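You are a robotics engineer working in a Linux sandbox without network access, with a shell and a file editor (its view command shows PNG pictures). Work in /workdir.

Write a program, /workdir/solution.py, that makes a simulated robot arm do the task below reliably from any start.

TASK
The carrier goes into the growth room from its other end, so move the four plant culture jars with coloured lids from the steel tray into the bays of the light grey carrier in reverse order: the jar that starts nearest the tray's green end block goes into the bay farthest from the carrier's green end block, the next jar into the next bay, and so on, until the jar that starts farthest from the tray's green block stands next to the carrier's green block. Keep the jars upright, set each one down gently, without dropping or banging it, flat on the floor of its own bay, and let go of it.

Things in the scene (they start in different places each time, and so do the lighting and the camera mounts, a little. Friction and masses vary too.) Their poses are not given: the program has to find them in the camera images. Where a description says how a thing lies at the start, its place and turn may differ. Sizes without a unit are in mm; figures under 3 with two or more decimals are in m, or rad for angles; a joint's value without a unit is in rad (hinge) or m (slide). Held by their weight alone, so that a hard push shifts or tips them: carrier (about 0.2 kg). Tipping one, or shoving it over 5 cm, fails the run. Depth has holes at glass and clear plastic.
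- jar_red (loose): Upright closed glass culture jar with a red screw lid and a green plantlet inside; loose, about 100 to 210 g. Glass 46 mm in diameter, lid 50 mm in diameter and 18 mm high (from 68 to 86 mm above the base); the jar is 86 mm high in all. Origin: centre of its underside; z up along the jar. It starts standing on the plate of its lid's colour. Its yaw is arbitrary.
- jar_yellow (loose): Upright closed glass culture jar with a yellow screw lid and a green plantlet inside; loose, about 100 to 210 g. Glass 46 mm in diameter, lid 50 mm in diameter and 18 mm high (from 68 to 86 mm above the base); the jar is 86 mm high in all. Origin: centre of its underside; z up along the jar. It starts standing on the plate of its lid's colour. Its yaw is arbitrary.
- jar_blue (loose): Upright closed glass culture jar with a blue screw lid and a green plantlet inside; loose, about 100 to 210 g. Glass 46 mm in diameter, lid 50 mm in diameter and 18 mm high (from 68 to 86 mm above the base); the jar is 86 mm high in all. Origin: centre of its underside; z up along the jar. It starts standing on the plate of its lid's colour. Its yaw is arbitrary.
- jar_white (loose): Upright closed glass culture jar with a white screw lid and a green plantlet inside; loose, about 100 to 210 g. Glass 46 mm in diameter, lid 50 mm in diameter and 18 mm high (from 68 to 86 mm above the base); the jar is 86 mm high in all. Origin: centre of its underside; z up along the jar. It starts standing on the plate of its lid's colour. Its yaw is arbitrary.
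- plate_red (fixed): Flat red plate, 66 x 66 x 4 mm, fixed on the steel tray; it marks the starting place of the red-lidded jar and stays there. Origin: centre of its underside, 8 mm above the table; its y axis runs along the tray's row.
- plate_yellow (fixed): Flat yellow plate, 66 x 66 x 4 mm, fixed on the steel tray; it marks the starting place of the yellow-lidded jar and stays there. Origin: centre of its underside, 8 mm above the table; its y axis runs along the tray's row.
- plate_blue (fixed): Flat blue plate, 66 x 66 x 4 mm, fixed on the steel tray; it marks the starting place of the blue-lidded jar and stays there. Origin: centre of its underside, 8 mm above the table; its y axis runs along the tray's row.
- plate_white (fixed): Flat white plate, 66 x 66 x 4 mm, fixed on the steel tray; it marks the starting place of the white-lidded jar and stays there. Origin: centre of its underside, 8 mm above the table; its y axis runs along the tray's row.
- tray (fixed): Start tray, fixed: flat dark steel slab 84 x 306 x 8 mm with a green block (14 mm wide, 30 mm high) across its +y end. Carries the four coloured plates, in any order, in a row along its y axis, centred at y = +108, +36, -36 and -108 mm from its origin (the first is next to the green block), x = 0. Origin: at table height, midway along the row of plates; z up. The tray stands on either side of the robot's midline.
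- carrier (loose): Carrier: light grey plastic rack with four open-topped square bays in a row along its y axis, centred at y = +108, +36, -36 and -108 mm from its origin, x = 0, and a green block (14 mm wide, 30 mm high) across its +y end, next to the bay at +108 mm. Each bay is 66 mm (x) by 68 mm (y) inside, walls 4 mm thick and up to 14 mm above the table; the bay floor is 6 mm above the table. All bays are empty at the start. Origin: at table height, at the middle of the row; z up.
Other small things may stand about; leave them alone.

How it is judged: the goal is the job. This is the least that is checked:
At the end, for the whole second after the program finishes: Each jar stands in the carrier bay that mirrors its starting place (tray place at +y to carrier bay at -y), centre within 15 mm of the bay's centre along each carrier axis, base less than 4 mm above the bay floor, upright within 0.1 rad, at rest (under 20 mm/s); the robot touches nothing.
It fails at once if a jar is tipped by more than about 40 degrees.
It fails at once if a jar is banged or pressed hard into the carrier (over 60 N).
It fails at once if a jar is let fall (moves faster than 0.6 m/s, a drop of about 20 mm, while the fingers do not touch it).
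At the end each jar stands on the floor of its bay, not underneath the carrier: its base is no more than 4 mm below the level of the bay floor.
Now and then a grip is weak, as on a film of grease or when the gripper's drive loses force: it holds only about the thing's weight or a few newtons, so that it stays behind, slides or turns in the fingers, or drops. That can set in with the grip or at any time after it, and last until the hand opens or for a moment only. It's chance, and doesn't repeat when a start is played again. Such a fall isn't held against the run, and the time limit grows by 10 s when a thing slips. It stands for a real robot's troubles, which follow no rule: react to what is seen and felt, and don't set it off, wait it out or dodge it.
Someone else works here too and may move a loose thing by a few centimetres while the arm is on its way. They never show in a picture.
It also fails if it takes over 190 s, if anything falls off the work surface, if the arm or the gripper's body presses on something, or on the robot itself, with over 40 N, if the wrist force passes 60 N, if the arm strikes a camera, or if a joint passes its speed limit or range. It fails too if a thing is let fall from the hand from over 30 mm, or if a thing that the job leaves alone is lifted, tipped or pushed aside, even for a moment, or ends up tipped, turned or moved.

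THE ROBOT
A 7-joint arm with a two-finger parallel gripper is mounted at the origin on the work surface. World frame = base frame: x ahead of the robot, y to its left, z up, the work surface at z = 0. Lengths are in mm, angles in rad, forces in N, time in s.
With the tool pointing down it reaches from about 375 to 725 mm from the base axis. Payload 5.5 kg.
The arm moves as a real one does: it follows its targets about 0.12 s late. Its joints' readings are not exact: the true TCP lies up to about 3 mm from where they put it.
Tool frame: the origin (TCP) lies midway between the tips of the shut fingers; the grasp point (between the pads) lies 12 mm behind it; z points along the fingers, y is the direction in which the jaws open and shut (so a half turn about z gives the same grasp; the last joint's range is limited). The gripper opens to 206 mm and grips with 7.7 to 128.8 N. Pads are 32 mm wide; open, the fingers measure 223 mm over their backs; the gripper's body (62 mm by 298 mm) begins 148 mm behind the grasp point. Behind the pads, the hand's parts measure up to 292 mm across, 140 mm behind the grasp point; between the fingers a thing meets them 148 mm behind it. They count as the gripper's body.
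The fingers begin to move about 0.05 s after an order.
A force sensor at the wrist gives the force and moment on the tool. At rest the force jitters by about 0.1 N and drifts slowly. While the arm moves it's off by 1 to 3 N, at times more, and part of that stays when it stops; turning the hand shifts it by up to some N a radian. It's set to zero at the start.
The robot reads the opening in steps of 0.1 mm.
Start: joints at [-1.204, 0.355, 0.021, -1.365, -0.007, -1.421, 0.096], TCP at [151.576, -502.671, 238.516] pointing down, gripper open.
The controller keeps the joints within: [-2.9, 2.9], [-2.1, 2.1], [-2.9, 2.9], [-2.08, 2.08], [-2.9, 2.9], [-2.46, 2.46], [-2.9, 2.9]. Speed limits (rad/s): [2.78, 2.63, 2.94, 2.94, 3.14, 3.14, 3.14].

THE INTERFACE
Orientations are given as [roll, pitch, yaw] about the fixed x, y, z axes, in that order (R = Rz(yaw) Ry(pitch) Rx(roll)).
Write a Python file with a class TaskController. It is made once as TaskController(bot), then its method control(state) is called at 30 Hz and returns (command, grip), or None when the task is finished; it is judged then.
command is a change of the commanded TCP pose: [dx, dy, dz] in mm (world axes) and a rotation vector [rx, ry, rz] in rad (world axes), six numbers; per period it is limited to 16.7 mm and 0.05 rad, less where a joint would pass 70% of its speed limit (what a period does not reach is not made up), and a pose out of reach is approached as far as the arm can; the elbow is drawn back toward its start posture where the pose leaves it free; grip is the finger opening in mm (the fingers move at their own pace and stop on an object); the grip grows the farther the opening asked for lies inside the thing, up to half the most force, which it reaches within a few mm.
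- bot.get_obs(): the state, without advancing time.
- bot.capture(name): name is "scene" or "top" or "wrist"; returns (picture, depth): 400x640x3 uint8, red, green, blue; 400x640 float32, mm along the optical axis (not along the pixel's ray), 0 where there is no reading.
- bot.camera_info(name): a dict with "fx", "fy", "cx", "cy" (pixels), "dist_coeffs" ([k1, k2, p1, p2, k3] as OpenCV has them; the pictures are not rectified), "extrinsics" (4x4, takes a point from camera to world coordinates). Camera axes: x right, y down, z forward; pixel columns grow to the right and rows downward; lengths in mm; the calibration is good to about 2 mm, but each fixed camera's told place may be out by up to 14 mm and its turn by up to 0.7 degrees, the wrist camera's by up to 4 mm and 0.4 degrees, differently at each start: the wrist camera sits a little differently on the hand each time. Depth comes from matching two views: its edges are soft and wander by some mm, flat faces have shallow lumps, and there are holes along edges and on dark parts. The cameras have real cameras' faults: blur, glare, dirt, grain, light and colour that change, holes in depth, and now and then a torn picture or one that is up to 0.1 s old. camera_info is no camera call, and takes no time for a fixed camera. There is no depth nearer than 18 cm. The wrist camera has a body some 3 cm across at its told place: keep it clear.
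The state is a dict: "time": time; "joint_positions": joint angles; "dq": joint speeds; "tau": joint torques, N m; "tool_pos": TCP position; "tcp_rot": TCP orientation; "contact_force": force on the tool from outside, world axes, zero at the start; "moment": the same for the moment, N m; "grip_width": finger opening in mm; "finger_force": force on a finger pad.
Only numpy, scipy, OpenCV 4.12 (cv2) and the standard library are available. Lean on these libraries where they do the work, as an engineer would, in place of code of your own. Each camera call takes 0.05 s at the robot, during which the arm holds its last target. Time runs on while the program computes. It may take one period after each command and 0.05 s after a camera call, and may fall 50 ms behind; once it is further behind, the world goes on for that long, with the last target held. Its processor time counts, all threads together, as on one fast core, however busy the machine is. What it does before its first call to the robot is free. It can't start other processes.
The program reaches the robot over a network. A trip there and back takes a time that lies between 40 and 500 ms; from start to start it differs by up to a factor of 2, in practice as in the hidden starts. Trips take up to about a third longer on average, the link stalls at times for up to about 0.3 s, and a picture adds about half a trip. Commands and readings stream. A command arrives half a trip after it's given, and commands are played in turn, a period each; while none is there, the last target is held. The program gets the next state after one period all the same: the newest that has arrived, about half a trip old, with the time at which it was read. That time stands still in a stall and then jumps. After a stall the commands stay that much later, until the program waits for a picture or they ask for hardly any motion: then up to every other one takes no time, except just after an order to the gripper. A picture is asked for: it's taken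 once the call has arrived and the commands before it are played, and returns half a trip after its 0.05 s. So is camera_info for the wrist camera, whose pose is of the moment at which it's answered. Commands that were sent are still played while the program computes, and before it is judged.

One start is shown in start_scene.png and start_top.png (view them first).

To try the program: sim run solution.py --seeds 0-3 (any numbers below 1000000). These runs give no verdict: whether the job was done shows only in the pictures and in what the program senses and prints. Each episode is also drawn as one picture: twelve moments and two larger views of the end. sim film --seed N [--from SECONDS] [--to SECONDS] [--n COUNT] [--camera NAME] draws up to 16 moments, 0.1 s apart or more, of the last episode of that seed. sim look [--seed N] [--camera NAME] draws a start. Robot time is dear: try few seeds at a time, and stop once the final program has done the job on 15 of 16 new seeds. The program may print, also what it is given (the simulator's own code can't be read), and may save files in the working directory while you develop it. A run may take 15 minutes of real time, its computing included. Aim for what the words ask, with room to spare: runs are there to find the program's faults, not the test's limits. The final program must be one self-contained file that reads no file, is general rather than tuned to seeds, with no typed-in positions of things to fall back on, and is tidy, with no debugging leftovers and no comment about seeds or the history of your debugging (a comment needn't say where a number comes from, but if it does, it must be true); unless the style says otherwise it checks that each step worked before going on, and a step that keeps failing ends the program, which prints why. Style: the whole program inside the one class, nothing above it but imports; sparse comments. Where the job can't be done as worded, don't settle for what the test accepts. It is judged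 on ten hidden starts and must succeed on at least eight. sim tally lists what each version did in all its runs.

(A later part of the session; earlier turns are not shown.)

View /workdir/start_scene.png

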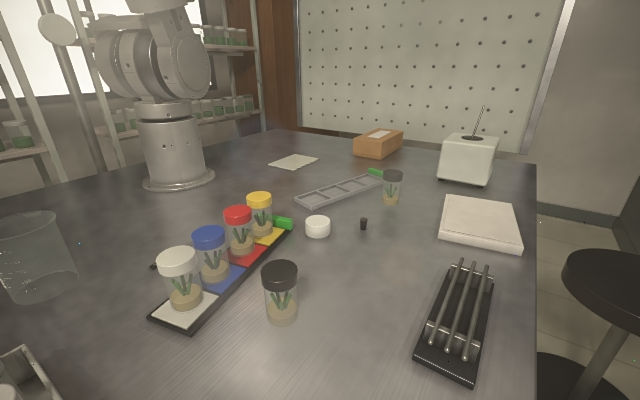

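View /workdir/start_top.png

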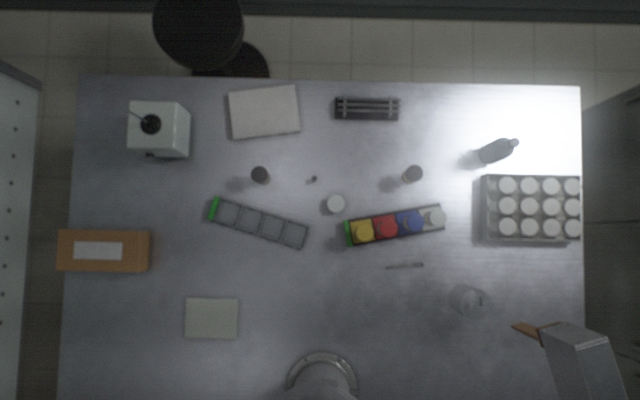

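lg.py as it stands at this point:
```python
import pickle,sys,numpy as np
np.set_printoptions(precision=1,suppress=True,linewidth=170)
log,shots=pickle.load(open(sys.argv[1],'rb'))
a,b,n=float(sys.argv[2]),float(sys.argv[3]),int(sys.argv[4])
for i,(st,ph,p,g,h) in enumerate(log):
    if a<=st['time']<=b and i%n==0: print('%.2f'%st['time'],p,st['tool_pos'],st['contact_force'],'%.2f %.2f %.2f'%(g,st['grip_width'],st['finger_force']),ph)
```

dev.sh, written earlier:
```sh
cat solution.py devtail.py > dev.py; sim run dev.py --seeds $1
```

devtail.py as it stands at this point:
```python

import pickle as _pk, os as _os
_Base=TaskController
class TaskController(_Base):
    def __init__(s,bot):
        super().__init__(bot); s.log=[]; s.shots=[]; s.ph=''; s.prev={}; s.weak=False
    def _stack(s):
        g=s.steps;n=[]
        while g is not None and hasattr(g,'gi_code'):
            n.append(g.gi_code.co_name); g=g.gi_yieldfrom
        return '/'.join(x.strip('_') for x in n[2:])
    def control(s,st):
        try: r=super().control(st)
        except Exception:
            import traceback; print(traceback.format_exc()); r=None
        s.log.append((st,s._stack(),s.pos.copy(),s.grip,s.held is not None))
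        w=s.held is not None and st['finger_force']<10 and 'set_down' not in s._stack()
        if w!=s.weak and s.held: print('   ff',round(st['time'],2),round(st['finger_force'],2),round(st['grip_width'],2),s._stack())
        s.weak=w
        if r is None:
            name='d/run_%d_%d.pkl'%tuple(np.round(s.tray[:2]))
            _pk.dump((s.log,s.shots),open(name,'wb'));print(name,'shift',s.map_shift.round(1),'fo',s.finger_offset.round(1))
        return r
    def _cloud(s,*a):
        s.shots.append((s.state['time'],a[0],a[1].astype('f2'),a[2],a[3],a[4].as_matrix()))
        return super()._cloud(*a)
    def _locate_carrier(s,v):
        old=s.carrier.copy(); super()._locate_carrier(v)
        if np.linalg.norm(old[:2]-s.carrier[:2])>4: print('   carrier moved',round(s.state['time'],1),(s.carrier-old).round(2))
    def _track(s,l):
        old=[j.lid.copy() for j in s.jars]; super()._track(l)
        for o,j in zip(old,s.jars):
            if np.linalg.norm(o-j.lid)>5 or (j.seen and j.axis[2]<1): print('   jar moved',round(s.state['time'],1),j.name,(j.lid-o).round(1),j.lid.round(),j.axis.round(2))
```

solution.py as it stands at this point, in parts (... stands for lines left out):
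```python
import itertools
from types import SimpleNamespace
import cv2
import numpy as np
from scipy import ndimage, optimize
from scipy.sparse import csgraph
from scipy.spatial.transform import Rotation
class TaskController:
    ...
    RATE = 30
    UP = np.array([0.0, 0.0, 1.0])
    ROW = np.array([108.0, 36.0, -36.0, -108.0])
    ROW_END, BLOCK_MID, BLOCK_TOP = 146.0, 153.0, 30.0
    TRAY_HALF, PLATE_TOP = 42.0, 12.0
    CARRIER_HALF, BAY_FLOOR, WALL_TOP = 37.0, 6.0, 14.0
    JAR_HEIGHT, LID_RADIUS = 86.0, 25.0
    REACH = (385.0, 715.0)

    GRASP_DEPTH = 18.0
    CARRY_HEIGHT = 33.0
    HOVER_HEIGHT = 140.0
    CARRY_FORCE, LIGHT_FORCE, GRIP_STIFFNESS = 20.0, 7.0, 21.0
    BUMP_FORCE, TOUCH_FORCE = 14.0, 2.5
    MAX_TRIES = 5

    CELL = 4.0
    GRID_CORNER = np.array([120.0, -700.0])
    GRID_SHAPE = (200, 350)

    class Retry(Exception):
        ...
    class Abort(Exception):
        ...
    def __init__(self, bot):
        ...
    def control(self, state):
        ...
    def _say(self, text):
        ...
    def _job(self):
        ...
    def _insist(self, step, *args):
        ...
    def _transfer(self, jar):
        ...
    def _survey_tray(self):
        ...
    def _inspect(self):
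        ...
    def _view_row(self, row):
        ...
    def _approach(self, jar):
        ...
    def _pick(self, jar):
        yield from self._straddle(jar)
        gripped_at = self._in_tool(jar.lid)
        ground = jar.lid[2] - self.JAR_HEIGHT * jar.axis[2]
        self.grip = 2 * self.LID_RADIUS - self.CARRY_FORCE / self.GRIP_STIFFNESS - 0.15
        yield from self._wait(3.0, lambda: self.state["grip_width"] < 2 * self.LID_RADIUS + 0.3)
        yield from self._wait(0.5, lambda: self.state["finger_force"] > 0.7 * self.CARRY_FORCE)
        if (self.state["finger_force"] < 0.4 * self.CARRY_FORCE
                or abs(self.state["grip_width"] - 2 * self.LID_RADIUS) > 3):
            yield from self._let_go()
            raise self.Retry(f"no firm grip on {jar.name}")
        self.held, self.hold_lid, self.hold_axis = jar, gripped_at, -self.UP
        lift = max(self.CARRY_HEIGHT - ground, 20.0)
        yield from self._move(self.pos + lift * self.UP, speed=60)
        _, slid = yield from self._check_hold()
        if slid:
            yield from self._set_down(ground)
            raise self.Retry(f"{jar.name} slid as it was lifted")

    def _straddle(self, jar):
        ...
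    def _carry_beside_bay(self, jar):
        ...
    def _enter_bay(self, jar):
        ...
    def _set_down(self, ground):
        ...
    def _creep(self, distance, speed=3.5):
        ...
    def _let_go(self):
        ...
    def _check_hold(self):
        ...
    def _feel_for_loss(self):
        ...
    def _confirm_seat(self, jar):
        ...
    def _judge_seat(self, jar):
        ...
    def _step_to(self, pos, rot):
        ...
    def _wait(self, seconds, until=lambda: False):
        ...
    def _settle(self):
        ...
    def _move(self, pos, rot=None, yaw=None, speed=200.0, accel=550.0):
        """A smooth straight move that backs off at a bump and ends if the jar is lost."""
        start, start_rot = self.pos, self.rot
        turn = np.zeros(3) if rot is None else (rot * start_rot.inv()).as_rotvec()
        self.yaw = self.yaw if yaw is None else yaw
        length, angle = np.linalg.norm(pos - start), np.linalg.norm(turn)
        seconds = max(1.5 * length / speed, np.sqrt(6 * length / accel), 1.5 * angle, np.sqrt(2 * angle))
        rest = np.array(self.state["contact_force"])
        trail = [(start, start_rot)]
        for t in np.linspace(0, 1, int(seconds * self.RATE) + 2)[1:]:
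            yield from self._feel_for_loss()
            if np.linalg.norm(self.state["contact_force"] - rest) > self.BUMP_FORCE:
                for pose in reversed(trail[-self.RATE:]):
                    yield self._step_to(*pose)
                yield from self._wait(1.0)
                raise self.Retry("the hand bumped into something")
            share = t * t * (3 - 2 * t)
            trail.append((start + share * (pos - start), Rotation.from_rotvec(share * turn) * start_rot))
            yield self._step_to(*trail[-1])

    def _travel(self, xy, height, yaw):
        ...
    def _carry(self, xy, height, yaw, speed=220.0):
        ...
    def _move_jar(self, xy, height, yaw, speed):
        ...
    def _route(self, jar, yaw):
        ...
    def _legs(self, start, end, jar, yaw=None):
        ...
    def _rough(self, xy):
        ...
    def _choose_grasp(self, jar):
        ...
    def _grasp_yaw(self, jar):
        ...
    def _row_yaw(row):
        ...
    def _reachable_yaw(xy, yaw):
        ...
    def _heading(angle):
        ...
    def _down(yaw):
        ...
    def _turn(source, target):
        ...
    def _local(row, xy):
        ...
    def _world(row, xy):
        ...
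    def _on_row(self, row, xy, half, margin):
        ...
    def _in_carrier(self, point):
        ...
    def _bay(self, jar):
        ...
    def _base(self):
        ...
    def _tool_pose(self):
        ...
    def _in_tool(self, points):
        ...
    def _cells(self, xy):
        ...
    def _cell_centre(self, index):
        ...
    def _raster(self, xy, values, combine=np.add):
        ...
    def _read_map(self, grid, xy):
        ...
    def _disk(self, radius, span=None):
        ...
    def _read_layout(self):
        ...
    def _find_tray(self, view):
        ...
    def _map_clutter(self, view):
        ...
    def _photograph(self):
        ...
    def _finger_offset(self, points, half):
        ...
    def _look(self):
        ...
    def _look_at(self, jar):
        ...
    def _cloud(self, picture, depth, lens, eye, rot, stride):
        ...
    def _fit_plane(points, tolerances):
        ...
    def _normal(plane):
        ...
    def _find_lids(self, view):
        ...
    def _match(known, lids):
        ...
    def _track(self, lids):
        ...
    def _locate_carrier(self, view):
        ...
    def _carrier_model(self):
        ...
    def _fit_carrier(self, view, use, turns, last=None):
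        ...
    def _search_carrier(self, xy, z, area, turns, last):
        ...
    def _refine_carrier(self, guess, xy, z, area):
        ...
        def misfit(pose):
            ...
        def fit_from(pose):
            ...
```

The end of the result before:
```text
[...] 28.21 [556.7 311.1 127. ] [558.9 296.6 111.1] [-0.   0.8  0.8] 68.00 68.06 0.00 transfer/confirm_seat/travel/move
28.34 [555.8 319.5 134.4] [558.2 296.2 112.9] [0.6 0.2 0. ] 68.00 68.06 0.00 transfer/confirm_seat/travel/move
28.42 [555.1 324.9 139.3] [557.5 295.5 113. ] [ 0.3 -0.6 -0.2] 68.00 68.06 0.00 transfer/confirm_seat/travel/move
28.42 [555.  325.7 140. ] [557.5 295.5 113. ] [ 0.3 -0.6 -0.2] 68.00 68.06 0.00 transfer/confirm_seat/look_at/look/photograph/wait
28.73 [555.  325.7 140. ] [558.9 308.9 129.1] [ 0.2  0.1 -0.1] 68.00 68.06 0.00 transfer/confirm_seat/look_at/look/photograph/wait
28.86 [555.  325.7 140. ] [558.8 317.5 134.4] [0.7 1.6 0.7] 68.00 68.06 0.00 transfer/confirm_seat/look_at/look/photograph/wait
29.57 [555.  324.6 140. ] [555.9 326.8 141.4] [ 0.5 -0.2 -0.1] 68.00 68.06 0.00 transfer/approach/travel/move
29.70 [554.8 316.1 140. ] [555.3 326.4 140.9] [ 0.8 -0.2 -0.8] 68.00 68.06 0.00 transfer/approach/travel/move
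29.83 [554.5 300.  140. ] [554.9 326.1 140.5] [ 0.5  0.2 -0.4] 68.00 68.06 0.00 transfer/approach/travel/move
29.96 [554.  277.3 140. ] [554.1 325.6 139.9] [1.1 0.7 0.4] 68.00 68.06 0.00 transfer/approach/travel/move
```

```bash
cd /workdir; sed -i 's/GRIP_STIFFNESS = 20.0, 7.0, 21.0/GRIP_STIFFNESS = 20.0, 7.5, 24.0/' solution.py
sed -i "s/if np.linalg.norm(o-j.lid)>5 or/if (np.linalg.norm(o-j.lid)>5 and not (abs(j.lid[2]-92)<2 and np.linalg.norm((o-j.lid)[:2])<6)) or/" devtail.py
sh dev.sh 2-7
```

```text
seed 2: ran (102.27 s, 2.29 s of it while the program computed)
  peaks (forces smoothed over 0.04 s; joint_speed as a share of its limit): {'wrist_N': 13.94, 'joint_speed': 0.33}
  printed:
    [ 29.8 s] jar 4 stands in its bay, 1.2 mm off centre
    [ 54.4 s] jar 3 stands in its bay, 0.7 mm off centre
    [ 78.0 s] jar 2 stands in its bay, 0.7 mm off centre
    [ 98.3 s] jar 1 stands in its bay, 0.5 mm off centre
    [100.6 s] done: all four jars stand in their bays
    d/run_507_-225.pkl shift [-7.4 -3.8] fo [-3.9 -0.6  0. ]
seed 3: ran (105.81 s, 2.41 s of it while the program computed)
  peaks (forces smoothed over 0.04 s; joint_speed as a share of its limit): {'wrist_N': 15.03, 'joint_speed': 0.32}
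  printed:
    [ 27.4 s] jar 4 stands in its bay, 1.0 mm off centre
    [ 50.5 s] jar 3 stands in its bay, 0.3 mm off centre
    [ 75.3 s] jar 2 stands in its bay, 0.6 mm off centre
    [101.8 s] jar 1 stands in its bay, 1.8 mm off centre
    [104.2 s] done: all four jars stand in their bays
    d/run_515_171.pkl shift [-3.3  2.6] fo [-0.   0.2  0. ]
seed 4: ran (104.27 s, 2.17 s of it while the program computed)
  peaks (forces smoothed over 0.04 s; joint_speed as a share of its limit): {'wrist_N': 15.55, 'joint_speed': 0.33}
  printed:
       carrier moved 21.5 [-4.25  1.13  0.01]
    [ 30.4 s] jar 4 stands in its bay, 2.2 mm off centre
    [ 55.4 s] jar 3 stands in its bay, 0.9 mm off centre
    [ 79.2 s] jar 2 stands in its bay, 1.2 mm off centre
    [100.3 s] jar 1 stands in its bay, 0.9 mm off centre
    [102.7 s] done: all four jars stand in their bays
    d/run_541_-228.pkl shift [ 5.7 -6.2] fo [ 0.5 -0.4  0. ]
seed 5: ran (111.53 s, 2.4 s of it while the program computed)
  peaks (forces smoothed over 0.04 s; joint_speed as a share of its limit): {'wrist_N': 14.07, 'joint_speed': 0.34}
  printed:
    [ 29.7 s] jar 4 stands in its bay, 1.1 mm off centre
    [ 54.0 s] jar 3 stands in its bay, 1.1 mm off centre
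    [ 79.1 s] jar 2 stands in its bay, 1.3 mm off centre
    [107.3 s] jar 1 stands in its bay, 0.4 mm off centre
    [109.8 s] done: all four jars stand in their bays
    d/run_500_236.pkl shift [-2.1  1.4] fo [2.7 0.6 0. ]
seed 6: ran (120.01 s, 2.36 s of it while the program computed)
  peaks (forces smoothed over 0.04 s; joint_speed as a share of its limit): {'wrist_N': 23.55, 'joint_speed': 0.29}
  printed:
       ff 13.36 7.32 49.24 transfer/pick/check_hold/look/photograph/wait
       jar moved 14.0 jar 4 [  0.1  -0.9 -20.7] [ 508. -342.   98.] [0. 0. 1.]
    [ 14.7 s] trying again: jar 4 slipped out of the hand
       jar moved 16.5 jar 4 [-1.   0.3 12. ] [ 507. -342.   98.] [0. 0. 1.]
       carrier moved 31.0 [ 4.   -0.81 -0.  ]
    [ 40.0 s] jar 4 stands in its bay, 0.8 mm off centre
    [ 50.4 s] trying again: the hand bumped into something
    [ 53.4 s] trying again: the hand bumped into something
    [ 70.7 s] jar 3 stands in its bay, 0.5 mm off centre
    [ 93.8 s] jar 2 stands in its bay, 1.3 mm off centre
    [115.9 s] jar 1 stands in its bay, 0.4 mm off centre
    [118.3 s] done: all four jars stand in their bays
    d/run_516_-233.pkl shift [ 3.5 -9.1] fo [-0.5  0.6  0. ]
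seed 7: ran (99.11 s, 2.31 s of it while the program computed)
  peaks (forces smoothed over 0.04 s; joint_speed as a share of its limit): {'wrist_N': 14.86, 'joint_speed': 0.34}
  printed:
       carrier moved 17.1 [-4.19 -3.2  -0.  ]
    [ 26.0 s] jar 4 stands in its bay, 2.1 mm off centre
    [ 48.1 s] jar 3 stands in its bay, 1.2 mm off centre
    [ 71.0 s] jar 2 stands in its bay, 1.8 mm off centre
    [ 95.1 s] jar 1 stands in its bay, 0.4 mm off centre
    [ 97.5 s] done: all four jars stand in their bays
    d/run_524_198.pkl shift [13.3  3.4] fo [ 0.3 -1.5  0. ]
seed 2 drawn, picture: /workdir/pics/film_13_2.png
seed 3 drawn, picture: /workdir/pics/film_13_3.png
seed 4 drawn, picture: /workdir/pics/film_13_4.png
seed 5 drawn, picture: /workdir/pics/film_13_5.png
seed 6 drawn, picture: /workdir/pics/film_13_6.png
seed 7 drawn, picture: /workdir/pics/film_13_7.png
6 run
```

```bash
cd /workdir; python3 lg.py d/run_516_-233.pkl 12.3 16 3; echo; python3 lg.py d/run_516_-233.pkl 47.5 56 2
```

```text
12.38 [ 506.9 -341.9   79.9] [ 506.8 -342.1   80.2] [ 0.6 -0.9  0.6] 49.02 51.01 0.00 transfer/pick/wait
12.50 [ 506.9 -341.9   80.8] [ 506.6 -342.2   80.1] [ 2.  -0.6  8.9] 49.02 49.54 22.27 transfer/pick/move
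12.60 [ 506.9 -341.9   84.7] [ 506.6 -342.1   80.1] [ 2.  -1.5  6.3] 49.02 49.54 22.90 transfer/pick/move
12.70 [ 506.9 -341.9   90.4] [ 506.6 -342.1   80.1] [ 0.8 -1.   0.5] 49.02 49.69 14.48 transfer/pick/move
12.80 [ 506.9 -341.9   96. ] [ 506.6 -342.1   80.1] [ 0.8 -1.2  1.6] 49.02 49.69 13.12 transfer/pick/move
12.89 [ 506.9 -341.9  100. ] [ 506.6 -341.8   79.8] [ 1.3 -0.7  1.6] 49.02 49.69 13.10 transfer/pick/move
13.00 [ 506.9 -341.9  100.9] [ 506.4 -341.9   79.7] [ 0.8 -0.3  0.2] 49.02 49.69 13.10 transfer/pick/check_hold/look/photograph/wait
13.08 [ 506.9 -341.9  100.9] [ 507.1 -342.3   80.2] [ 1.4 -1.1 -1.9] 49.02 49.69 13.10 transfer/pick/check_hold/look/photograph/wait
13.20 [ 506.9 -341.9  100.9] [ 506.2 -342.    83.6] [ 0.6  0.1 -2.6] 49.02 49.69 13.10 transfer/pick/check_hold/look/photograph/wait
13.30 [ 506.9 -341.9  100.9] [ 506.3 -342.4   90.3] [ 0.1 -0.8 -2. ] 49.02 49.54 13.04 transfer/pick/check_hold/look/photograph/wait
13.38 [ 506.9 -341.9  101.2] [ 507.  -343.1   96.6] [ 0.1 -0.6  0.2] 49.02 49.24 2.66 transfer/pick/check_hold/feel_for_loss/move
14.14 [ 506.9 -341.9  104.9] [ 508.3 -341.8  102.1] [ 0.5 -0.8  0. ] 49.02 48.95 0.00 transfer/pick/check_hold/feel_for_loss/move
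14.24 [ 506.9 -341.9  111.6] [ 508.2 -342.   102.1] [ 0.6 -0.7  0.2] 49.02 48.95 0.00 transfer/pick/check_hold/feel_for_loss/move
14.33 [ 506.9 -341.9  119.8] [ 507.9 -342.3  102.1] [ 0.5 -0.5 -0. ] 49.02 48.95 0.00 transfer/pick/check_hold/feel_for_loss/move
14.43 [ 506.9 -341.9  127.6] [ 507.8 -342.5  102.1] [ 0.3 -0.5  0.2] 49.02 48.95 0.00 transfer/pick/check_hold/feel_for_loss/move
14.55 [ 506.9 -341.9  133.5] [ 507.4 -342.5  102.1] [ 0.7 -0.7  0.2] 49.02 48.95 0.00 transfer/pick/check_hold/feel_for_loss/move
14.63 [ 506.9 -341.9  135.9] [ 505.6 -341.5  102.1] [ 1.  -0.6 -0.1] 49.02 48.95 0.00 transfer/pick/check_hold/feel_for_loss/move
14.73 [ 507.1 -339.6  136.1] [ 503.1 -339.7  104.4] [-0.2 -0.1 -1. ] 68.00 48.95 0.00 transfer/approach/travel/move
14.83 [ 507.6 -333.7  136.6] [ 504.5 -340.2  112.8] [ 0.1 -0.5  0.1] 68.00 48.95 0.00 transfer/approach/travel/move
14.94 [ 508.3 -325.5  137.4] [ 507.5 -341.6  123.5] [ 0.5 -0.4  0.6] 68.00 48.95 0.00 transfer/approach/travel/move
15.04 [ 509.  -316.4  138.2] [ 508.1 -341.8  131.3] [ 0.1 -0.8  1. ] 68.00 48.95 0.00 transfer/approach/travel/move
15.12 [ 509.7 -307.7  139. ] [ 508.3 -341.7  135.5] [0.9 0.  1. ] 68.00 48.95 0.00 transfer/approach/travel/move
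15.24 [ 510.3 -300.9  139.6] [ 508.1 -342.1  137.1] [ 0.7 -0.5  0.2] 68.00 62.92 0.00 transfer/approach/travel/move
15.33 [ 510.5 -297.2  140. ] [ 507.9 -341.1  137.8] [ 0.5 -2.4  0.4] 68.00 67.33 0.00 transfer/approach/travel/move
15.42 [ 510.6 -297.   140. ] [ 506.9 -335.5  137.9] [ 0.7 -1.2  0.2] 68.00 67.91 0.00 transfer/approach/look/photograph/wait
15.54 [ 510.6 -297.   140. ] [ 507.1 -322.1  138. ] [ 0.2 -0.2 -0.2] 68.00 68.06 0.00 transfer/approach/look/photograph/wait
15.64 [ 510.6 -297.   140. ] [ 508.3 -312.7  139.1] [0.1 0.2 0.2] 68.00 68.06 0.00 transfer/approach/look/photograph/wait
15.74 [ 510.6 -297.   140. ] [ 509.7 -304.2  140.2] [0.8 0.6 0.1] 68.00 68.06 0.00 transfer/approach/look/photograph/wait

47.79 [ 517.3 -271.8   80. ] [ 517.2 -272.    80. ] [ 0.6 -0.7  0.1] 49.02 83.94 0.00 transfer/pick/wait
47.87 [ 517.3 -271.8   80. ] [ 517.2 -272.    80. ] [ 0.6 -0.8  0.2] 49.02 83.94 0.00 transfer/pick/wait
47.95 [ 517.3 -271.8   80. ] [ 517.2 -272.    80. ] [ 0.8 -0.6  0.1] 49.02 83.94 0.00 transfer/pick/wait
48.02 [ 517.3 -271.8   80. ] [ 517.2 -272.    80. ] [ 0.7 -0.6  0.2] 49.02 83.94 0.00 transfer/pick/wait
48.07 [ 517.3 -271.8   80. ] [ 517.2 -272.    80. ] [ 0.8 -0.5  0.2] 49.02 83.94 0.00 transfer/pick/wait
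48.12 [ 517.3 -271.8   80. ] [ 517.2 -272.    80. ] [ 0.7 -0.7  0.1] 49.02 83.94 0.00 transfer/pick/wait
48.22 [ 517.3 -271.8   80. ] [ 517.2 -272.    80. ] [ 0.7 -0.6  0.3] 49.02 83.94 0.00 transfer/pick/wait
48.28 [ 517.3 -271.8   80. ] [ 517.2 -272.    80. ] [ 0.5 -0.8  0. ] 49.02 78.50 0.00 transfer/pick/wait
48.35 [ 517.3 -271.8   80. ] [ 517.2 -272.    80. ] [ 0.4 -0.6  0. ] 49.02 64.24 0.00 transfer/pick/wait
48.42 [ 517.3 -271.8   80. ] [ 517.2 -272.1   80. ] [ 0.4 -0.5  0.2] 49.02 52.92 0.00 transfer/pick/wait
48.46 [ 517.3 -271.8   80. ] [ 517.2 -272.1   80. ] [ 0.5 -0.5  0. ] 49.02 50.71 0.00 transfer/pick/wait
48.53 [ 517.3 -271.8   80.9] [ 517.2 -272.1   80. ] [-0.4  0.4  7.3] 49.02 49.54 20.08 transfer/pick/move
48.60 [ 517.3 -271.8   83.3] [ 517.2 -272.2   79.9] [-1.6  1.5 11.1] 49.02 49.54 22.95 transfer/pick/move
48.68 [ 517.3 -271.8   86.7] [ 517.3 -272.2   79.9] [-1.5  1.7 13.2] 49.02 49.54 23.06 transfer/pick/move
48.76 [ 517.3 -271.8   90.5] [ 517.3 -272.3   79.9] [-2.1  2.2 14.8] 49.02 49.54 23.08 transfer/pick/move
48.81 [ 517.3 -271.8   94.4] [ 517.3 -272.3   79.9] [-2.3  2.  15.9] 49.02 49.54 23.08 transfer/pick/move
48.88 [ 517.3 -271.8   97.7] [ 517.3 -272.3   79.9] [-2.1  2.5 17.2] 49.02 49.54 23.09 transfer/pick/move
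48.95 [ 517.3 -271.8   99. ] [ 517.4 -272.3   79.9] [-2.2  2.5 18.7] 49.02 49.54 23.10 transfer/pick/move
49.02 [ 517.3 -271.8   96.1] [ 517.4 -272.4   79.9] [-2.6  2.8 19.8] 49.02 49.54 23.10 transfer/pick/move
49.08 [ 517.3 -271.8   92.5] [ 517.4 -272.4   79.9] [-2.1  2.2 15.7] 49.02 49.54 23.03 transfer/pick/move
49.15 [ 517.3 -271.8   88.6] [ 517.7 -272.3   80.3] [ 1.5 -1.2 -2.4] 49.02 49.54 22.93 transfer/pick/move
49.21 [ 517.3 -271.8   84.9] [ 516.3 -271.5   81.5] [ 0.8 -0.5 -2.9] 49.02 49.54 22.99 transfer/pick/move
49.26 [ 517.3 -271.8   82. ] [ 514.8 -270.7   83.8] [-0.   0.6 -3.4] 49.02 49.54 22.99 transfer/pick/move
49.35 [ 517.3 -271.8   80.3] [ 515.3 -271.2   90.7] [ 0.4 -0.  -2.1] 49.02 49.54 22.97 transfer/pick/move
49.39 [ 517.3 -271.8   80. ] [ 516.4 -271.8   94.2] [ 1.  -0.1 -1.6] 49.02 49.54 22.97 transfer/pick/move/wait
49.48 [ 517.3 -271.8   80. ] [ 518.9 -272.9   99.2] [ 0.6 -0.6  0.5] 49.02 49.54 22.98 transfer/pick/move/wait
49.54 [ 517.3 -271.8   80. ] [ 519.3 -273.1   99.7] [ 0.3 -0.4 -2.1] 49.02 49.54 22.98 transfer/pick/move/wait
49.62 [ 517.3 -271.8   80. ] [ 519.4 -273.1   98.7] [-0.1 -0.3 -1. ] 49.02 49.54 22.99 transfer/pick/move/wait
49.68 [ 517.3 -271.8   80. ] [ 520.1 -273.3   95.3] [ 1.2 -1.1 -0.4] 49.02 49.54 22.97 transfer/pick/move/wait
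49.74 [ 517.3 -271.8   80. ] [ 519.3 -272.9   90.9] [ 0.2 -0.3 -1.5] 49.02 49.54 22.99 transfer/pick/move/wait
49.81 [ 517.3 -271.8   80. ] [ 517.6 -272.2   85.6] [-0.2  0.1 -2.3] 49.02 49.54 22.99 transfer/pick/move/wait
49.88 [ 517.3 -271.8   80. ] [ 516.3 -271.5   81.3] [ 0.3  0.2 -3.3] 49.02 49.54 22.98 transfer/pick/move/wait
49.94 [ 517.3 -271.8   80. ] [ 516.1 -271.4   80. ] [-3.1  3.1 13.6] 49.02 49.54 23.30 transfer/pick/move/wait
50.00 [ 517.3 -271.8   80. ] [ 516.1 -271.5   79.9] [-2.2  2.5 20.5] 49.02 49.54 23.08 transfer/pick/move/wait
50.05 [ 517.3 -271.8   80. ] [ 516.1 -271.5   79.9] [-2.2  2.3 20.2] 49.02 49.54 23.07 transfer/pick/move/wait
50.12 [ 517.3 -271.8   80. ] [ 516.1 -271.4   79.9] [-2.3  2.5 20.2] 49.02 49.54 23.07 transfer/pick/move/wait
50.21 [ 517.3 -271.8   80. ] [ 516.1 -271.4   79.9] [-2.2  2.4 20.2] 49.02 49.54 23.07 transfer/pick/move/wait
50.27 [ 517.3 -271.8   80. ] [ 516.1 -271.5   79.9] [-2.2  2.4 20.3] 49.02 49.54 23.07 transfer/pick/move/wait
50.35 [ 517.3 -271.8   80. ] [ 516.1 -271.5   79.9] [-2.4  2.4 20.2] 49.02 49.54 23.07 transfer/pick/move/wait
50.41 [ 517.3 -271.8   80. ] [ 516.1 -271.5   79.9] [-2.2  2.4 20.2] 49.02 49.54 23.07 transfer/check_hold/look/photograph/wait
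50.48 [ 517.3 -271.8   80. ] [ 516.1 -271.5   79.9] [-1.9  2.5 20.3] 49.02 49.54 23.07 transfer/check_hold/look/photograph/wait
50.52 [ 517.3 -271.8   80. ] [ 516.1 -271.4   79.9] [-2.   2.4 20.2] 49.02 49.54 23.07 transfer/check_hold/look/photograph/wait
50.62 [ 517.3 -271.8   80. ] [ 516.1 -271.4   79.9] [-2.1  2.4 20.4] 49.02 49.54 23.07 transfer/check_hold/look/photograph/wait
50.68 [ 517.3 -271.8   80. ] [ 516.1 -271.5   79.9] [-2.   2.3 20.4] 49.02 49.54 23.07 transfer/check_hold/look/photograph/wait
50.76 [ 517.3 -271.8   80. ] [ 516.1 -271.5   79.9] [-2.1  2.4 20.3] 49.02 49.54 23.07 transfer/check_hold/look/photograph/wait
50.82 [ 517.3 -271.8   80.3] [ 516.1 -271.5   79.9] [-2.   2.6 20.2] 49.02 49.54 23.07 transfer/carry_beside_bay/carry/move_jar/move
51.58 [ 517.3 -271.8   82.2] [ 516.1 -271.6   79.9] [-0.5  3.3 18.8] 49.02 49.54 23.04 transfer/carry_beside_bay/carry/move_jar/move
51.68 [ 517.3 -271.8   85.4] [ 516.1 -271.5   79.9] [-0.5  3.4 18.7] 49.02 49.54 23.04 transfer/carry_beside_bay/carry/move_jar/move
51.74 [ 517.3 -271.8   89.4] [ 516.1 -271.5   79.9] [-0.6  3.5 18.9] 49.02 49.54 23.04 transfer/carry_beside_bay/carry/move_jar/move
51.80 [ 517.3 -271.8   93.5] [ 516.1 -271.6   79.9] [-0.6  3.7 18.8] 49.02 49.54 23.04 transfer/carry_beside_bay/carry/move_jar/move
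51.88 [ 517.3 -271.8   97.2] [ 516.1 -271.6   79.9] [-0.6  3.3 18.8] 49.02 49.54 23.04 transfer/carry_beside_bay/carry/move_jar/move
51.93 [ 517.3 -271.8   99.9] [ 516.1 -271.5   79.9] [-0.4  3.4 18.7] 49.02 49.54 23.04 transfer/carry_beside_bay/carry/move_jar/move
52.02 [ 517.3 -271.8  100.9] [ 516.1 -271.5   79.9] [-0.7  3.5 18.9] 49.02 49.54 23.04 transfer/carry_beside_bay/carry/move_jar/move
52.09 [ 516.2 -271.7  100.9] [ 516.1 -271.5   79.9] [-0.6  3.5 18.8] 49.02 49.54 23.04 transfer/carry_beside_bay/carry/move_jar/move
52.14 [ 513.1 -271.5  100.9] [ 516.1 -271.6   79.9] [-0.3  3.7 18.5] 49.02 49.54 23.03 transfer/carry_beside_bay/carry/move_jar/move
52.22 [ 514.9 -271.6  100.9] [ 516.  -271.5   80.4] [ 1.5 -0.7 -2.9] 49.02 49.54 22.94 transfer/carry_beside_bay/carry/move_jar/move
52.27 [ 517.  -271.7  100.9] [ 514.9 -271.    82. ] [ 0.6 -0.  -3.5] 49.02 49.54 22.99 transfer/carry_beside_bay/carry/move_jar/move
52.34 [ 517.3 -271.8  100.9] [ 514.4 -270.7   86.8] [-0.8 -0.5 -3. ] 49.02 49.54 22.98 transfer/carry_beside_bay/carry/move_jar/move/wait
52.42 [ 517.3 -271.8  100.9] [ 516.4 -271.7   94.1] [ 0.6  0.1 -1.4] 49.02 49.54 22.97 transfer/carry_beside_bay/carry/move_jar/move/wait
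52.48 [ 517.3 -271.8  100.9] [ 518.  -272.4   98.5] [ 1.1 -0.6 -1. ] 49.02 49.54 22.97 transfer/carry_beside_bay/carry/move_jar/move/wait
52.55 [ 517.3 -271.8  100.9] [ 518.9 -272.9  101.4] [ 1.  -0.6 -0.4] 49.02 49.54 22.97 transfer/carry_beside_bay/carry/move_jar/move/wait
52.61 [ 517.3 -271.8  100.9] [ 519.  -273.1  102.4] [ 1.7 -0.8 -0.9] 49.02 49.54 22.95 transfer/carry_beside_bay/carry/move_jar/move/wait
52.68 [ 517.3 -271.8  100.9] [ 517.5 -272.8  102.9] [-0.1 -0.1 -1. ] 49.02 49.54 23.00 transfer/carry_beside_bay/carry/move_jar/move/wait
52.75 [ 517.3 -271.8  100.9] [ 516.1 -272.2  102.5] [-0.8  0.4 -4.1] 49.02 49.54 23.01 transfer/carry_beside_bay/carry/move_jar/move/wait
52.83 [ 517.3 -271.8  100.9] [ 516.2 -272.3  102.6] [ 0.6 -0.3 -1.6] 49.02 49.54 22.98 transfer/carry_beside_bay/carry/move_jar/move/wait
52.88 [ 517.3 -271.8  100.9] [ 516.1 -272.3  102.8] [ 0.2  0.1 -2.1] 49.02 49.54 22.98 transfer/carry_beside_bay/carry/move_jar/move/wait
52.95 [ 517.3 -271.8  100.9] [ 516.6 -272.5  103.2] [-0.  -0.1 -1.8] 49.02 49.54 22.98 transfer/carry_beside_bay/carry/move_jar/move/wait
53.01 [ 517.3 -271.8  100.9] [ 517.2 -272.4  103.2] [ 0.4  0.1 -2.3] 49.02 49.54 22.98 transfer/carry_beside_bay/carry/move_jar/move/wait
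53.08 [ 517.3 -271.8  100.9] [ 517.6 -272.2  102.7] [ 0.6  0.2 -1.9] 49.02 49.54 22.98 transfer/carry_beside_bay/carry/move_jar/move/wait
53.15 [ 517.3 -271.8  100.9] [ 517.5 -272.2  102.2] [ 0.3 -0.1 -2.3] 49.02 49.54 22.98 transfer/carry_beside_bay/carry/move_jar/move/wait
53.21 [ 517.3 -271.8  100.9] [ 517.3 -272.1  101.7] [ 0.6 -0.4 -2.1] 49.02 49.54 22.98 transfer/carry_beside_bay/carry/move_jar/move/wait
53.28 [ 517.3 -271.8  100.9] [ 517.2 -272.   101.4] [ 0.5 -0.2 -2. ] 49.02 49.54 22.98 transfer/carry_beside_bay/carry/move_jar/move/wait
53.35 [ 517.3 -271.8  100.9] [ 517.3 -271.9  101.3] [ 0.6 -0.3 -1.8] 49.02 49.54 22.98 transfer/check_hold/look/photograph/wait
53.42 [ 517.3 -271.8  100.9] [ 517.4 -271.9  101.3] [ 0.6 -0.1 -1.8] 49.02 49.54 22.98 transfer/check_hold/look/photograph/wait
53.49 [ 517.3 -271.8  100.9] [ 517.4 -272.   101.3] [ 0.7  0.  -1.8] 49.02 49.54 22.98 transfer/check_hold/look/photograph/wait
53.53 [ 517.3 -271.8  100.9] [ 517.4 -272.   101.3] [ 0.6 -0.3 -1.5] 49.02 49.54 22.98 transfer/check_hold/look/photograph/wait
53.62 [ 517.3 -271.8  100.9] [ 517.4 -272.2  101.3] [ 0.4 -0.1 -1.6] 49.02 49.54 22.98 transfer/check_hold/look/photograph/wait
53.67 [ 517.3 -271.8  100.9] [ 517.3 -272.3  101.3] [ 0.6 -0.3 -1.7] 49.02 49.54 22.98 transfer/check_hold/look/photograph/wait
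53.75 [ 517.  -271.7  100.9] [ 517.3 -272.3  101.3] [ 0.7 -0.4 -1.4] 49.02 49.54 22.98 transfer/carry_beside_bay/carry/move_jar/move
54.57 [ 514.8 -271.6  100.9] [ 517.5 -272.1  101.3] [ 0.5 -0.2 -1.5] 49.02 49.54 22.98 transfer/carry_beside_bay/carry/move_jar/move
54.63 [ 510.8 -271.4  100.9] [ 517.5 -272.1  101.3] [ 0.7 -0.1 -1.5] 49.02 49.54 22.98 transfer/carry_beside_bay/carry/move_jar/move
54.70 [ 505.1 -271.1  100.9] [ 517.5 -272.1  101.3] [ 0.6 -0.1 -1.7] 49.02 49.54 22.98 transfer/carry_beside_bay/carry/move_jar/move
54.77 [ 498.1 -270.8  100.9] [ 517.5 -272.1  101.3] [ 0.6 -0.  -1.7] 49.02 49.54 22.98 transfer/carry_beside_bay/carry/move_jar/move
54.83 [ 490.1 -270.3  100.9] [ 517.5 -272.1  101.3] [ 0.6 -0.1 -1.6] 49.02 49.54 22.98 transfer/carry_beside_bay/carry/move_jar/move
54.89 [ 481.3 -269.9  100.9] [ 517.5 -272.1  101.3] [ 0.5 -0.  -1.6] 49.02 49.54 22.98 transfer/carry_beside_bay/carry/move_jar/move
54.96 [ 472.  -269.4  100.9] [ 517.5 -272.1  101.3] [ 0.5 -0.1 -1.5] 49.02 49.54 22.98 transfer/carry_beside_bay/carry/move_jar/move
55.03 [ 462.5 -268.9  100.9] [ 517.4 -272.3  101.3] [ 0.6 -0.2 -1.5] 49.02 49.54 22.98 transfer/carry_beside_bay/carry/move_jar/move
55.09 [ 453.  -268.4  100.9] [ 516.9 -272.3  101.1] [ 1.7 -0.6 -1.2] 49.02 49.54 22.96 transfer/carry_beside_bay/carry/move_jar/move
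55.15 [ 443.9 -268.   100.9] [ 514.2 -271.4  100.1] [ 0.8 -1.  -1.7] 49.02 49.54 22.99 transfer/carry_beside_bay/carry/move_jar/move
55.21 [ 435.5 -267.5  100.9] [ 510.4 -270.4   99.1] [ 1.7 -0.8 -2.9] 49.02 49.54 22.96 transfer/carry_beside_bay/carry/move_jar/move
55.28 [ 427.9 -267.1  100.9] [ 502.9 -269.9   98.6] [ 1.8 -0.1 -2.7] 49.02 49.54 22.97 transfer/carry_beside_bay/carry/move_jar/move
55.36 [ 421.6 -266.8  100.9] [ 493.  -269.5   99.1] [ 0.3 -0.2 -1.7] 49.02 49.54 22.98 transfer/carry_beside_bay/carry/move_jar/move
55.43 [ 416.7 -266.5  100.9] [ 482.4 -269.6   99.9] [ 0.5 -1.  -1.9] 49.02 49.54 22.97 transfer/carry_beside_bay/carry/move_jar/move
55.48 [ 413.5 -266.4  100.9] [ 475.5 -269.4  100.2] [ 0.6 -0.1 -2.4] 49.02 49.54 22.97 transfer/carry_beside_bay/carry/move_jar/move
55.57 [ 412.4 -266.3  100.9] [ 464.3 -268.8  100.5] [ 0.2 -0.4 -2.1] 49.02 49.54 22.97 transfer/carry_beside_bay/carry/move_jar/move
55.63 [ 412.4 -266.3  101.9] [ 455.5 -268.3  100.5] [ 0.6 -0.4 -2.3] 49.02 49.54 22.97 transfer/carry_beside_bay/carry/move_jar/move
55.70 [ 412.4 -266.3  104.1] [ 446.4 -267.7  100.5] [ 0.8  0.1 -1.9] 49.02 49.54 22.98 transfer/carry_beside_bay/carry/move_jar/move
55.76 [ 412.4 -266.3  106.3] [ 438.5 -267.3  100.5] [ 0.9  0.2 -2. ] 49.02 49.54 22.98 transfer/carry_beside_bay/carry/move_jar/move
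55.84 [ 412.4 -266.3  107.2] [ 428.1 -266.7  100.5] [ 0.2  0.7 -1.8] 49.02 49.54 22.98 transfer/carry_beside_bay/carry/move_jar/move
55.89 [ 412.4 -265.7  107.2] [ 423.1 -266.5  100.6] [-0.2  0.5 -1.3] 49.02 49.54 22.98 transfer/carry_beside_bay/carry/move_jar/move
55.98 [ 412.2 -264.1  107.2] [ 416.7 -266.4  101. ] [-0.3  0.3 -1.3] 49.02 49.54 22.98 transfer/carry_beside_bay/carry/move_jar/move
```

```bash
cd /workdir; python3 - <<'E'
s=open('solution.py').read()
s=s.replace('''        self.grip = 2 * self.LID_RADIUS - self.CARRY_FORCE / self.GRIP_STIFFNESS - 0.15
''','''        squeeze = self.CARRY_FORCE / self.GRIP_STIFFNESS + 0.15
        for self.grip in 2 * self.LID_RADIUS + np.r_[np.full(5, 7.0), np.linspace(7, -squeeze, 15)]:
            yield np.zeros(6)
''')
s=s.replace('''        rest = np.array(self.state["contact_force"])
''','''        rising = pos[2] - start[2] > 0.9 * length
        limit = np.inf if rising else np.linalg.norm(self.state["contact_force"]) + self.BUMP_FORCE
''')
s=s.replace('''np.linalg.norm(self.state["contact_force"] - rest) > self.BUMP_FORCE''','''np.linalg.norm(self.state["contact_force"]) > limit''')
s=s.replace("BUMP_FORCE, TOUCH_FORCE = 14.0, 2.5","BUMP_FORCE, TOUCH_FORCE = 12.0, 2.5")
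open('solution.py','w').write(s)
s=open('devtail.py').read()
s=s.replace("old=[j.lid.copy() for j in s.jars]; super()._track(l)","old=[j.lid.copy() for j in s.jars+s.strangers]; super()._track(l)").replace("zip(old,s.jars)","zip(old,s.jars+s.strangers)").replace("j.name,","getattr(j,'name','stranger'),").replace("(j.seen and","(getattr(j,'seen',0) and").replace("np.linalg.norm(o-j.lid)>5 and","np.linalg.norm(o-j.lid)>(5 if hasattr(j,'name') else 12) and")
s+='''    def _check_hold(s):
        o=s.hold_lid.copy(); r=yield from super()._check_hold()
        if 'pick' in s.log[-1][1] or r[1]: print('   hold',round(s.state['time'],1),o.round(1),s.hold_lid.round(1),s.hold_axis.round(2),'maxF',max(np.linalg.norm(l[0]['contact_force']) for l in s.log[-60:]).round(1))
        return r
'''
open('devtail.py','w').write(s)
E
sh dev.sh 8-15
```

```text
seed 8: ran (124.82 s, 2.5 s of it while the program computed)
  peaks (forces smoothed over 0.04 s; joint_speed as a share of its limit): {'wrist_N': 14.58, 'joint_speed': 0.26}
  printed:
       hold 15.3 [  0.3   0.1 -18. ] [ -0.   -0.7 -17.5] [-0. -0. -1.] maxF 5.5
    [ 33.2 s] jar 4 stands in its bay, 1.0 mm off centre
       hold 44.4 [ -0.8  -0.6 -18.2] [ -0.8  -0.8 -17.9] [-0. -0. -1.] maxF 3.0
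    [ 60.8 s] jar 3 stands in its bay, 1.2 mm off centre
       jar moved 71.4 jar 2 [  1.2  -0.3 -21. ] [ 468. -218.   98.] [0. 0. 1.]
    [ 72.0 s] trying again: jar 2 slipped out of the hand
       jar moved 73.9 jar 2 [-0.6  1.4 12. ] [ 467. -218.   98.] [0. 0. 1.]
       hold 81.0 [  0.5   0.9 -17.8] [  0.1  -0.7 -17.7] [-0. -0. -1.] maxF 3.0
    [ 95.8 s] jar 2 stands in its bay, 0.1 mm off centre
       hold 106.0 [  0.1   0.6 -17.8] [  0.8  -0.5 -18. ] [-0. -0. -1.] maxF 10.0
    [120.4 s] jar 1 stands in its bay, 1.4 mm off centre
    [123.0 s] done: all four jars stand in their bays
    d/run_472_-253.pkl shift [0.2 3.3] fo [-1.1 -2.7  0. ]
seed 9: ran (111.8 s, 2.48 s of it while the program computed)
  peaks (forces smoothed over 0.04 s; joint_speed as a share of its limit): {'wrist_N': 13.45, 'joint_speed': 0.3}
  printed:
       hold 16.6 [  1.8  -1.3 -18.4] [  1.8  -0.3 -17.7] [-0. -0. -1.] maxF 2.5
    [ 29.8 s] jar 4 stands in its bay, 1.9 mm off centre
       hold 39.9 [ -0.7  -0.1 -17.8] [ -0.7  -0.1 -18.2] [-0. -0. -1.] maxF 2.6
    [ 54.2 s] jar 3 stands in its bay, 1.8 mm off centre
       hold 64.9 [ -0.5  -0.5 -17.6] [ -0.8  -0.4 -18. ] [-0. -0. -1.] maxF 3.1
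    [ 80.4 s] jar 2 stands in its bay, 1.2 mm off centre
       jar moved 84.6 stranger [  4.6 -18.2  -0.5] [729. 464. 128.] [ 0.03 -0.16  0.99]
       jar moved 86.5 stranger [0. 0. 0.] [729. 464. 128.] [ 0.03 -0.16  0.99]
       jar moved 88.7 stranger [0. 0. 0.] [729. 464. 128.] [ 0.03 -0.16  0.99]
       jar moved 91.5 stranger [0. 0. 0.] [729. 464. 128.] [ 0.03 -0.16  0.99]
       hold 91.5 [ -1.   -0.4 -17.7] [ -0.7   0.6 -17.6] [-0. -0. -1.] maxF 6.2
       jar moved 98.5 stranger [0. 0. 0.] [729. 464. 128.] [ 0.03 -0.16  0.99]
       jar moved 101.3 stranger [0. 0. 0.] [729. 464. 128.] [ 0.03 -0.16  0.99]
       jar moved 107.6 stranger [0. 0. 0.] [729. 464. 128.] [ 0.03 -0.16  0.99]
    [107.6 s] jar 1 stands in its bay, 1.1 mm off centre
       jar moved 110.1 stranger [0. 0. 0.] [729. 464. 128.] [ 0.03 -0.16  0.99]
    [110.1 s] done: all four jars stand in their bays
    d/run_555_252.pkl shift [-12.   -7.2] fo [-1.7  1.3  0. ]
seed 10: ran (109.6 s, 2.35 s of it while the program computed)
  peaks (forces smoothed over 0.04 s; joint_speed as a share of its limit): {'wrist_N': 13.45, 'joint_speed': 0.31}
  printed:
       hold 14.8 [ -0.6   0.2 -17.6] [ -0.5  -0.6 -17.6] [-0. -0. -1.] maxF 10.5
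    [ 30.8 s] jar 4 stands in its bay, 2.1 mm off centre
       hold 41.5 [ -0.8  -0.1 -18.5] [ -1.1  -0.8 -17.6] [-0. -0. -1.] maxF 2.8
    [ 57.3 s] jar 3 stands in its bay, 2.1 mm off centre
       hold 67.6 [ -0.9  -0.6 -18.5] [ -1.   -0.4 -17.5] [-0. -0. -1.] maxF 2.6
    [ 81.9 s] jar 2 stands in its bay, 2.5 mm off centre
       hold 91.8 [ -1.   -0.6 -18.4] [ -1.1  -0.2 -17.5] [-0. -0. -1.] maxF 3.2
       carrier moved 97.8 [-1.7  -3.94 -0.  ]
    [105.4 s] jar 1 stands in its bay, 3.7 mm off centre
    [107.9 s] done: all four jars stand in their bays
    d/run_592_-223.pkl shift [-2.5  4. ] fo [-3.1 -2.9  0. ]
seed 11: ran (103.86 s, 2.33 s of it while the program computed)
  peaks (forces smoothed over 0.04 s; joint_speed as a share of its limit): {'wrist_N': 14.93, 'joint_speed': 0.35}
  printed:
       hold 14.0 [  0.4  -0.1 -17.6] [  0.3  -0.8 -17.9] [-0. -0. -1.] maxF 2.8
    [ 30.0 s] jar 4 stands in its bay, 3.0 mm off centre
       hold 40.2 [ -0.9  -0.6 -18.3] [ -0.8  -0.8 -17.6] [-0. -0. -1.] maxF 3.3
    [ 54.8 s] jar 3 stands in its bay, 2.5 mm off centre
       hold 64.6 [  0.8   0.1 -18.1] [  0.2  -0.3 -18. ] [-0. -0. -1.] maxF 1.7
    [ 78.1 s] jar 2 stands in its bay, 1.4 mm off centre
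       hold 87.5 [  0.7   0.1 -17.9] [  0.4  -0.1 -18.4] [-0. -0. -1.] maxF 3.8
    [ 99.8 s] jar 1 stands in its bay, 0.6 mm off centre
    [102.2 s] done: all four jars stand in their bays
    d/run_459_-205.pkl shift [ 5.8 -4.6] fo [-3.9 -0.3  0. ]
seed 12: ran (115.07 s, 2.23 s of it while the program computed)
  peaks (forces smoothed over 0.04 s; joint_speed as a share of its limit): {'wrist_N': 15.43, 'joint_speed': 0.36}
  printed:
       hold 16.4 [  0.6  -1.1 -18.4] [  1.6  -0.3 -17.5] [-0. -0. -1.] maxF 2.8
    [ 29.6 s] jar 4 stands in its bay, 0.8 mm off centre
       hold 39.9 [  0.7  -0.9 -18.1] [  1.   -0.2 -17.6] [-0. -0. -1.] maxF 2.5
    [ 55.0 s] jar 3 stands in its bay, 0.4 mm off centre
       hold 65.7 [  0.3  -0.7 -18.1] [  1.   -0.2 -17.5] [-0. -0. -1.] maxF 3.0
    [ 81.8 s] jar 2 stands in its bay, 0.1 mm off centre
       hold 93.0 [ -0.8   0.7 -18.2] [  0.2   0.1 -17.6] [-0. -0. -1.] maxF 3.7
    [110.8 s] jar 1 stands in its bay, 0.1 mm off centre
    [113.3 s] done: all four jars stand in their bays
    d/run_480_261.pkl shift [ 4.4 -0.8] fo [1.  0.1 0. ]
seed 13: ran (94.17 s, 2.26 s of it while the program computed)
  peaks (forces smoothed over 0.04 s; joint_speed as a share of its limit): {'wrist_N': 13.8, 'joint_speed': 0.35}
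  printed:
       hold 14.3 [  0.4  -1.1 -18.5] [  1.2  -0.5 -17.6] [-0. -0. -1.] maxF 2.3
    [ 26.4 s] jar 4 stands in its bay, 1.0 mm off centre
       hold 35.3 [  0.1  -1.4 -18.1] [  0.7  -0.  -17.5] [-0. -0. -1.] maxF 2.8
    [ 46.6 s] jar 3 stands in its bay, 0.8 mm off centre
       hold 55.8 [  0.2  -1.2 -18.2] [  1.   -0.  -17.6] [-0. -0. -1.] maxF 2.5
    [ 68.0 s] jar 2 stands in its bay, 0.3 mm off centre
       hold 77.5 [ -0.   -0.6 -18.2] [  1.2   0.3 -17.7] [-0. -0. -1.] maxF 3.0
    [ 90.2 s] jar 1 stands in its bay, 1.0 mm off centre
    [ 92.5 s] done: all four jars stand in their bays
    d/run_452_192.pkl shift [-1.7 -5.4] fo [-1.1  1.3  0. ]
seed 14: ran (111.89 s, 2.31 s of it while the program computed)
  peaks (forces smoothed over 0.04 s; joint_speed as a share of its limit): {'wrist_N': 15.6, 'joint_speed': 0.3}
  printed:
       hold 16.7 [  1.5  -0.8 -18.4] [  1.7  -0.3 -17.6] [-0. -0. -1.] maxF 2.4
       carrier moved 20.8 [-7.13 -0.36 -0.01]
    [ 29.9 s] jar 4 stands in its bay, 1.5 mm off centre
       hold 40.1 [  0.6  -1.2 -18. ] [  0.7  -0.2 -17.7] [-0. -0. -1.] maxF 3.3
    [ 54.2 s] jar 3 stands in its bay, 2.1 mm off centre
       hold 64.8 [  0.9  -1.3 -18.2] [  1.5  -0.1 -17.7] [-0. -0. -1.] maxF 2.6
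    [ 79.7 s] jar 2 stands in its bay, 2.2 mm off centre
       hold 91.1 [  1.3  -1.  -18.2] [  1.7   0.1 -17.7] [-0. -0. -1.] maxF 3.1
    [107.7 s] jar 1 stands in its bay, 1.8 mm off centre
    [110.2 s] done: all four jars stand in their bays
    d/run_537_238.pkl shift [  5.  -14.2] fo [-2.7  0.9  0. ]
seed 15: ran (112.36 s, 2.3 s of it while the program computed)
  peaks (forces smoothed over 0.04 s; joint_speed as a share of its limit): {'wrist_N': 13.84, 'joint_speed': 0.32}
  printed:
       hold 15.1 [ -0.8  -0.5 -17.7] [ -0.9  -0.2 -17.6] [-0. -0. -1.] maxF 10.0
    [ 32.3 s] jar 4 stands in its bay, 0.8 mm off centre
       hold 43.3 [ -1.1  -0.1 -18.4] [ -1.1  -0.5 -17.5] [-0. -0. -1.] maxF 2.9
    [ 58.9 s] jar 3 stands in its bay, 1.6 mm off centre
       hold 69.3 [ -1.1  -0.3 -18.3] [ -1.2  -0.3 -17.5] [-0. -0. -1.] maxF 2.9
    [ 84.2 s] jar 2 stands in its bay, 1.1 mm off centre
       hold 94.4 [ -0.7  -0.4 -18.2] [ -1.1   0.  -17.6] [-0. -0. -1.] maxF 2.3
    [108.1 s] jar 1 stands in its bay, 2.0 mm off centre
    [110.6 s] done: all four jars stand in their bays
    d/run_515_-256.pkl shift [-9.6 -5. ] fo [ 0.1 -4.2  0. ]
seed 8 drawn, picture: /workdir/pics/film_21_8.png
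seed 9 drawn, picture: /workdir/pics/film_21_9.png
seed 10 drawn, picture: /workdir/pics/film_21_10.png
seed 11 drawn, picture: /workdir/pics/film_21_11.png
seed 12 drawn, picture: /workdir/pics/film_21_12.png
seed 13 drawn, picture: /workdir/pics/film_21_13.png
seed 14 drawn, picture: /workdir/pics/film_21_14.png
seed 15 drawn, picture: /workdir/pics/film_21_15.png
8 run
```

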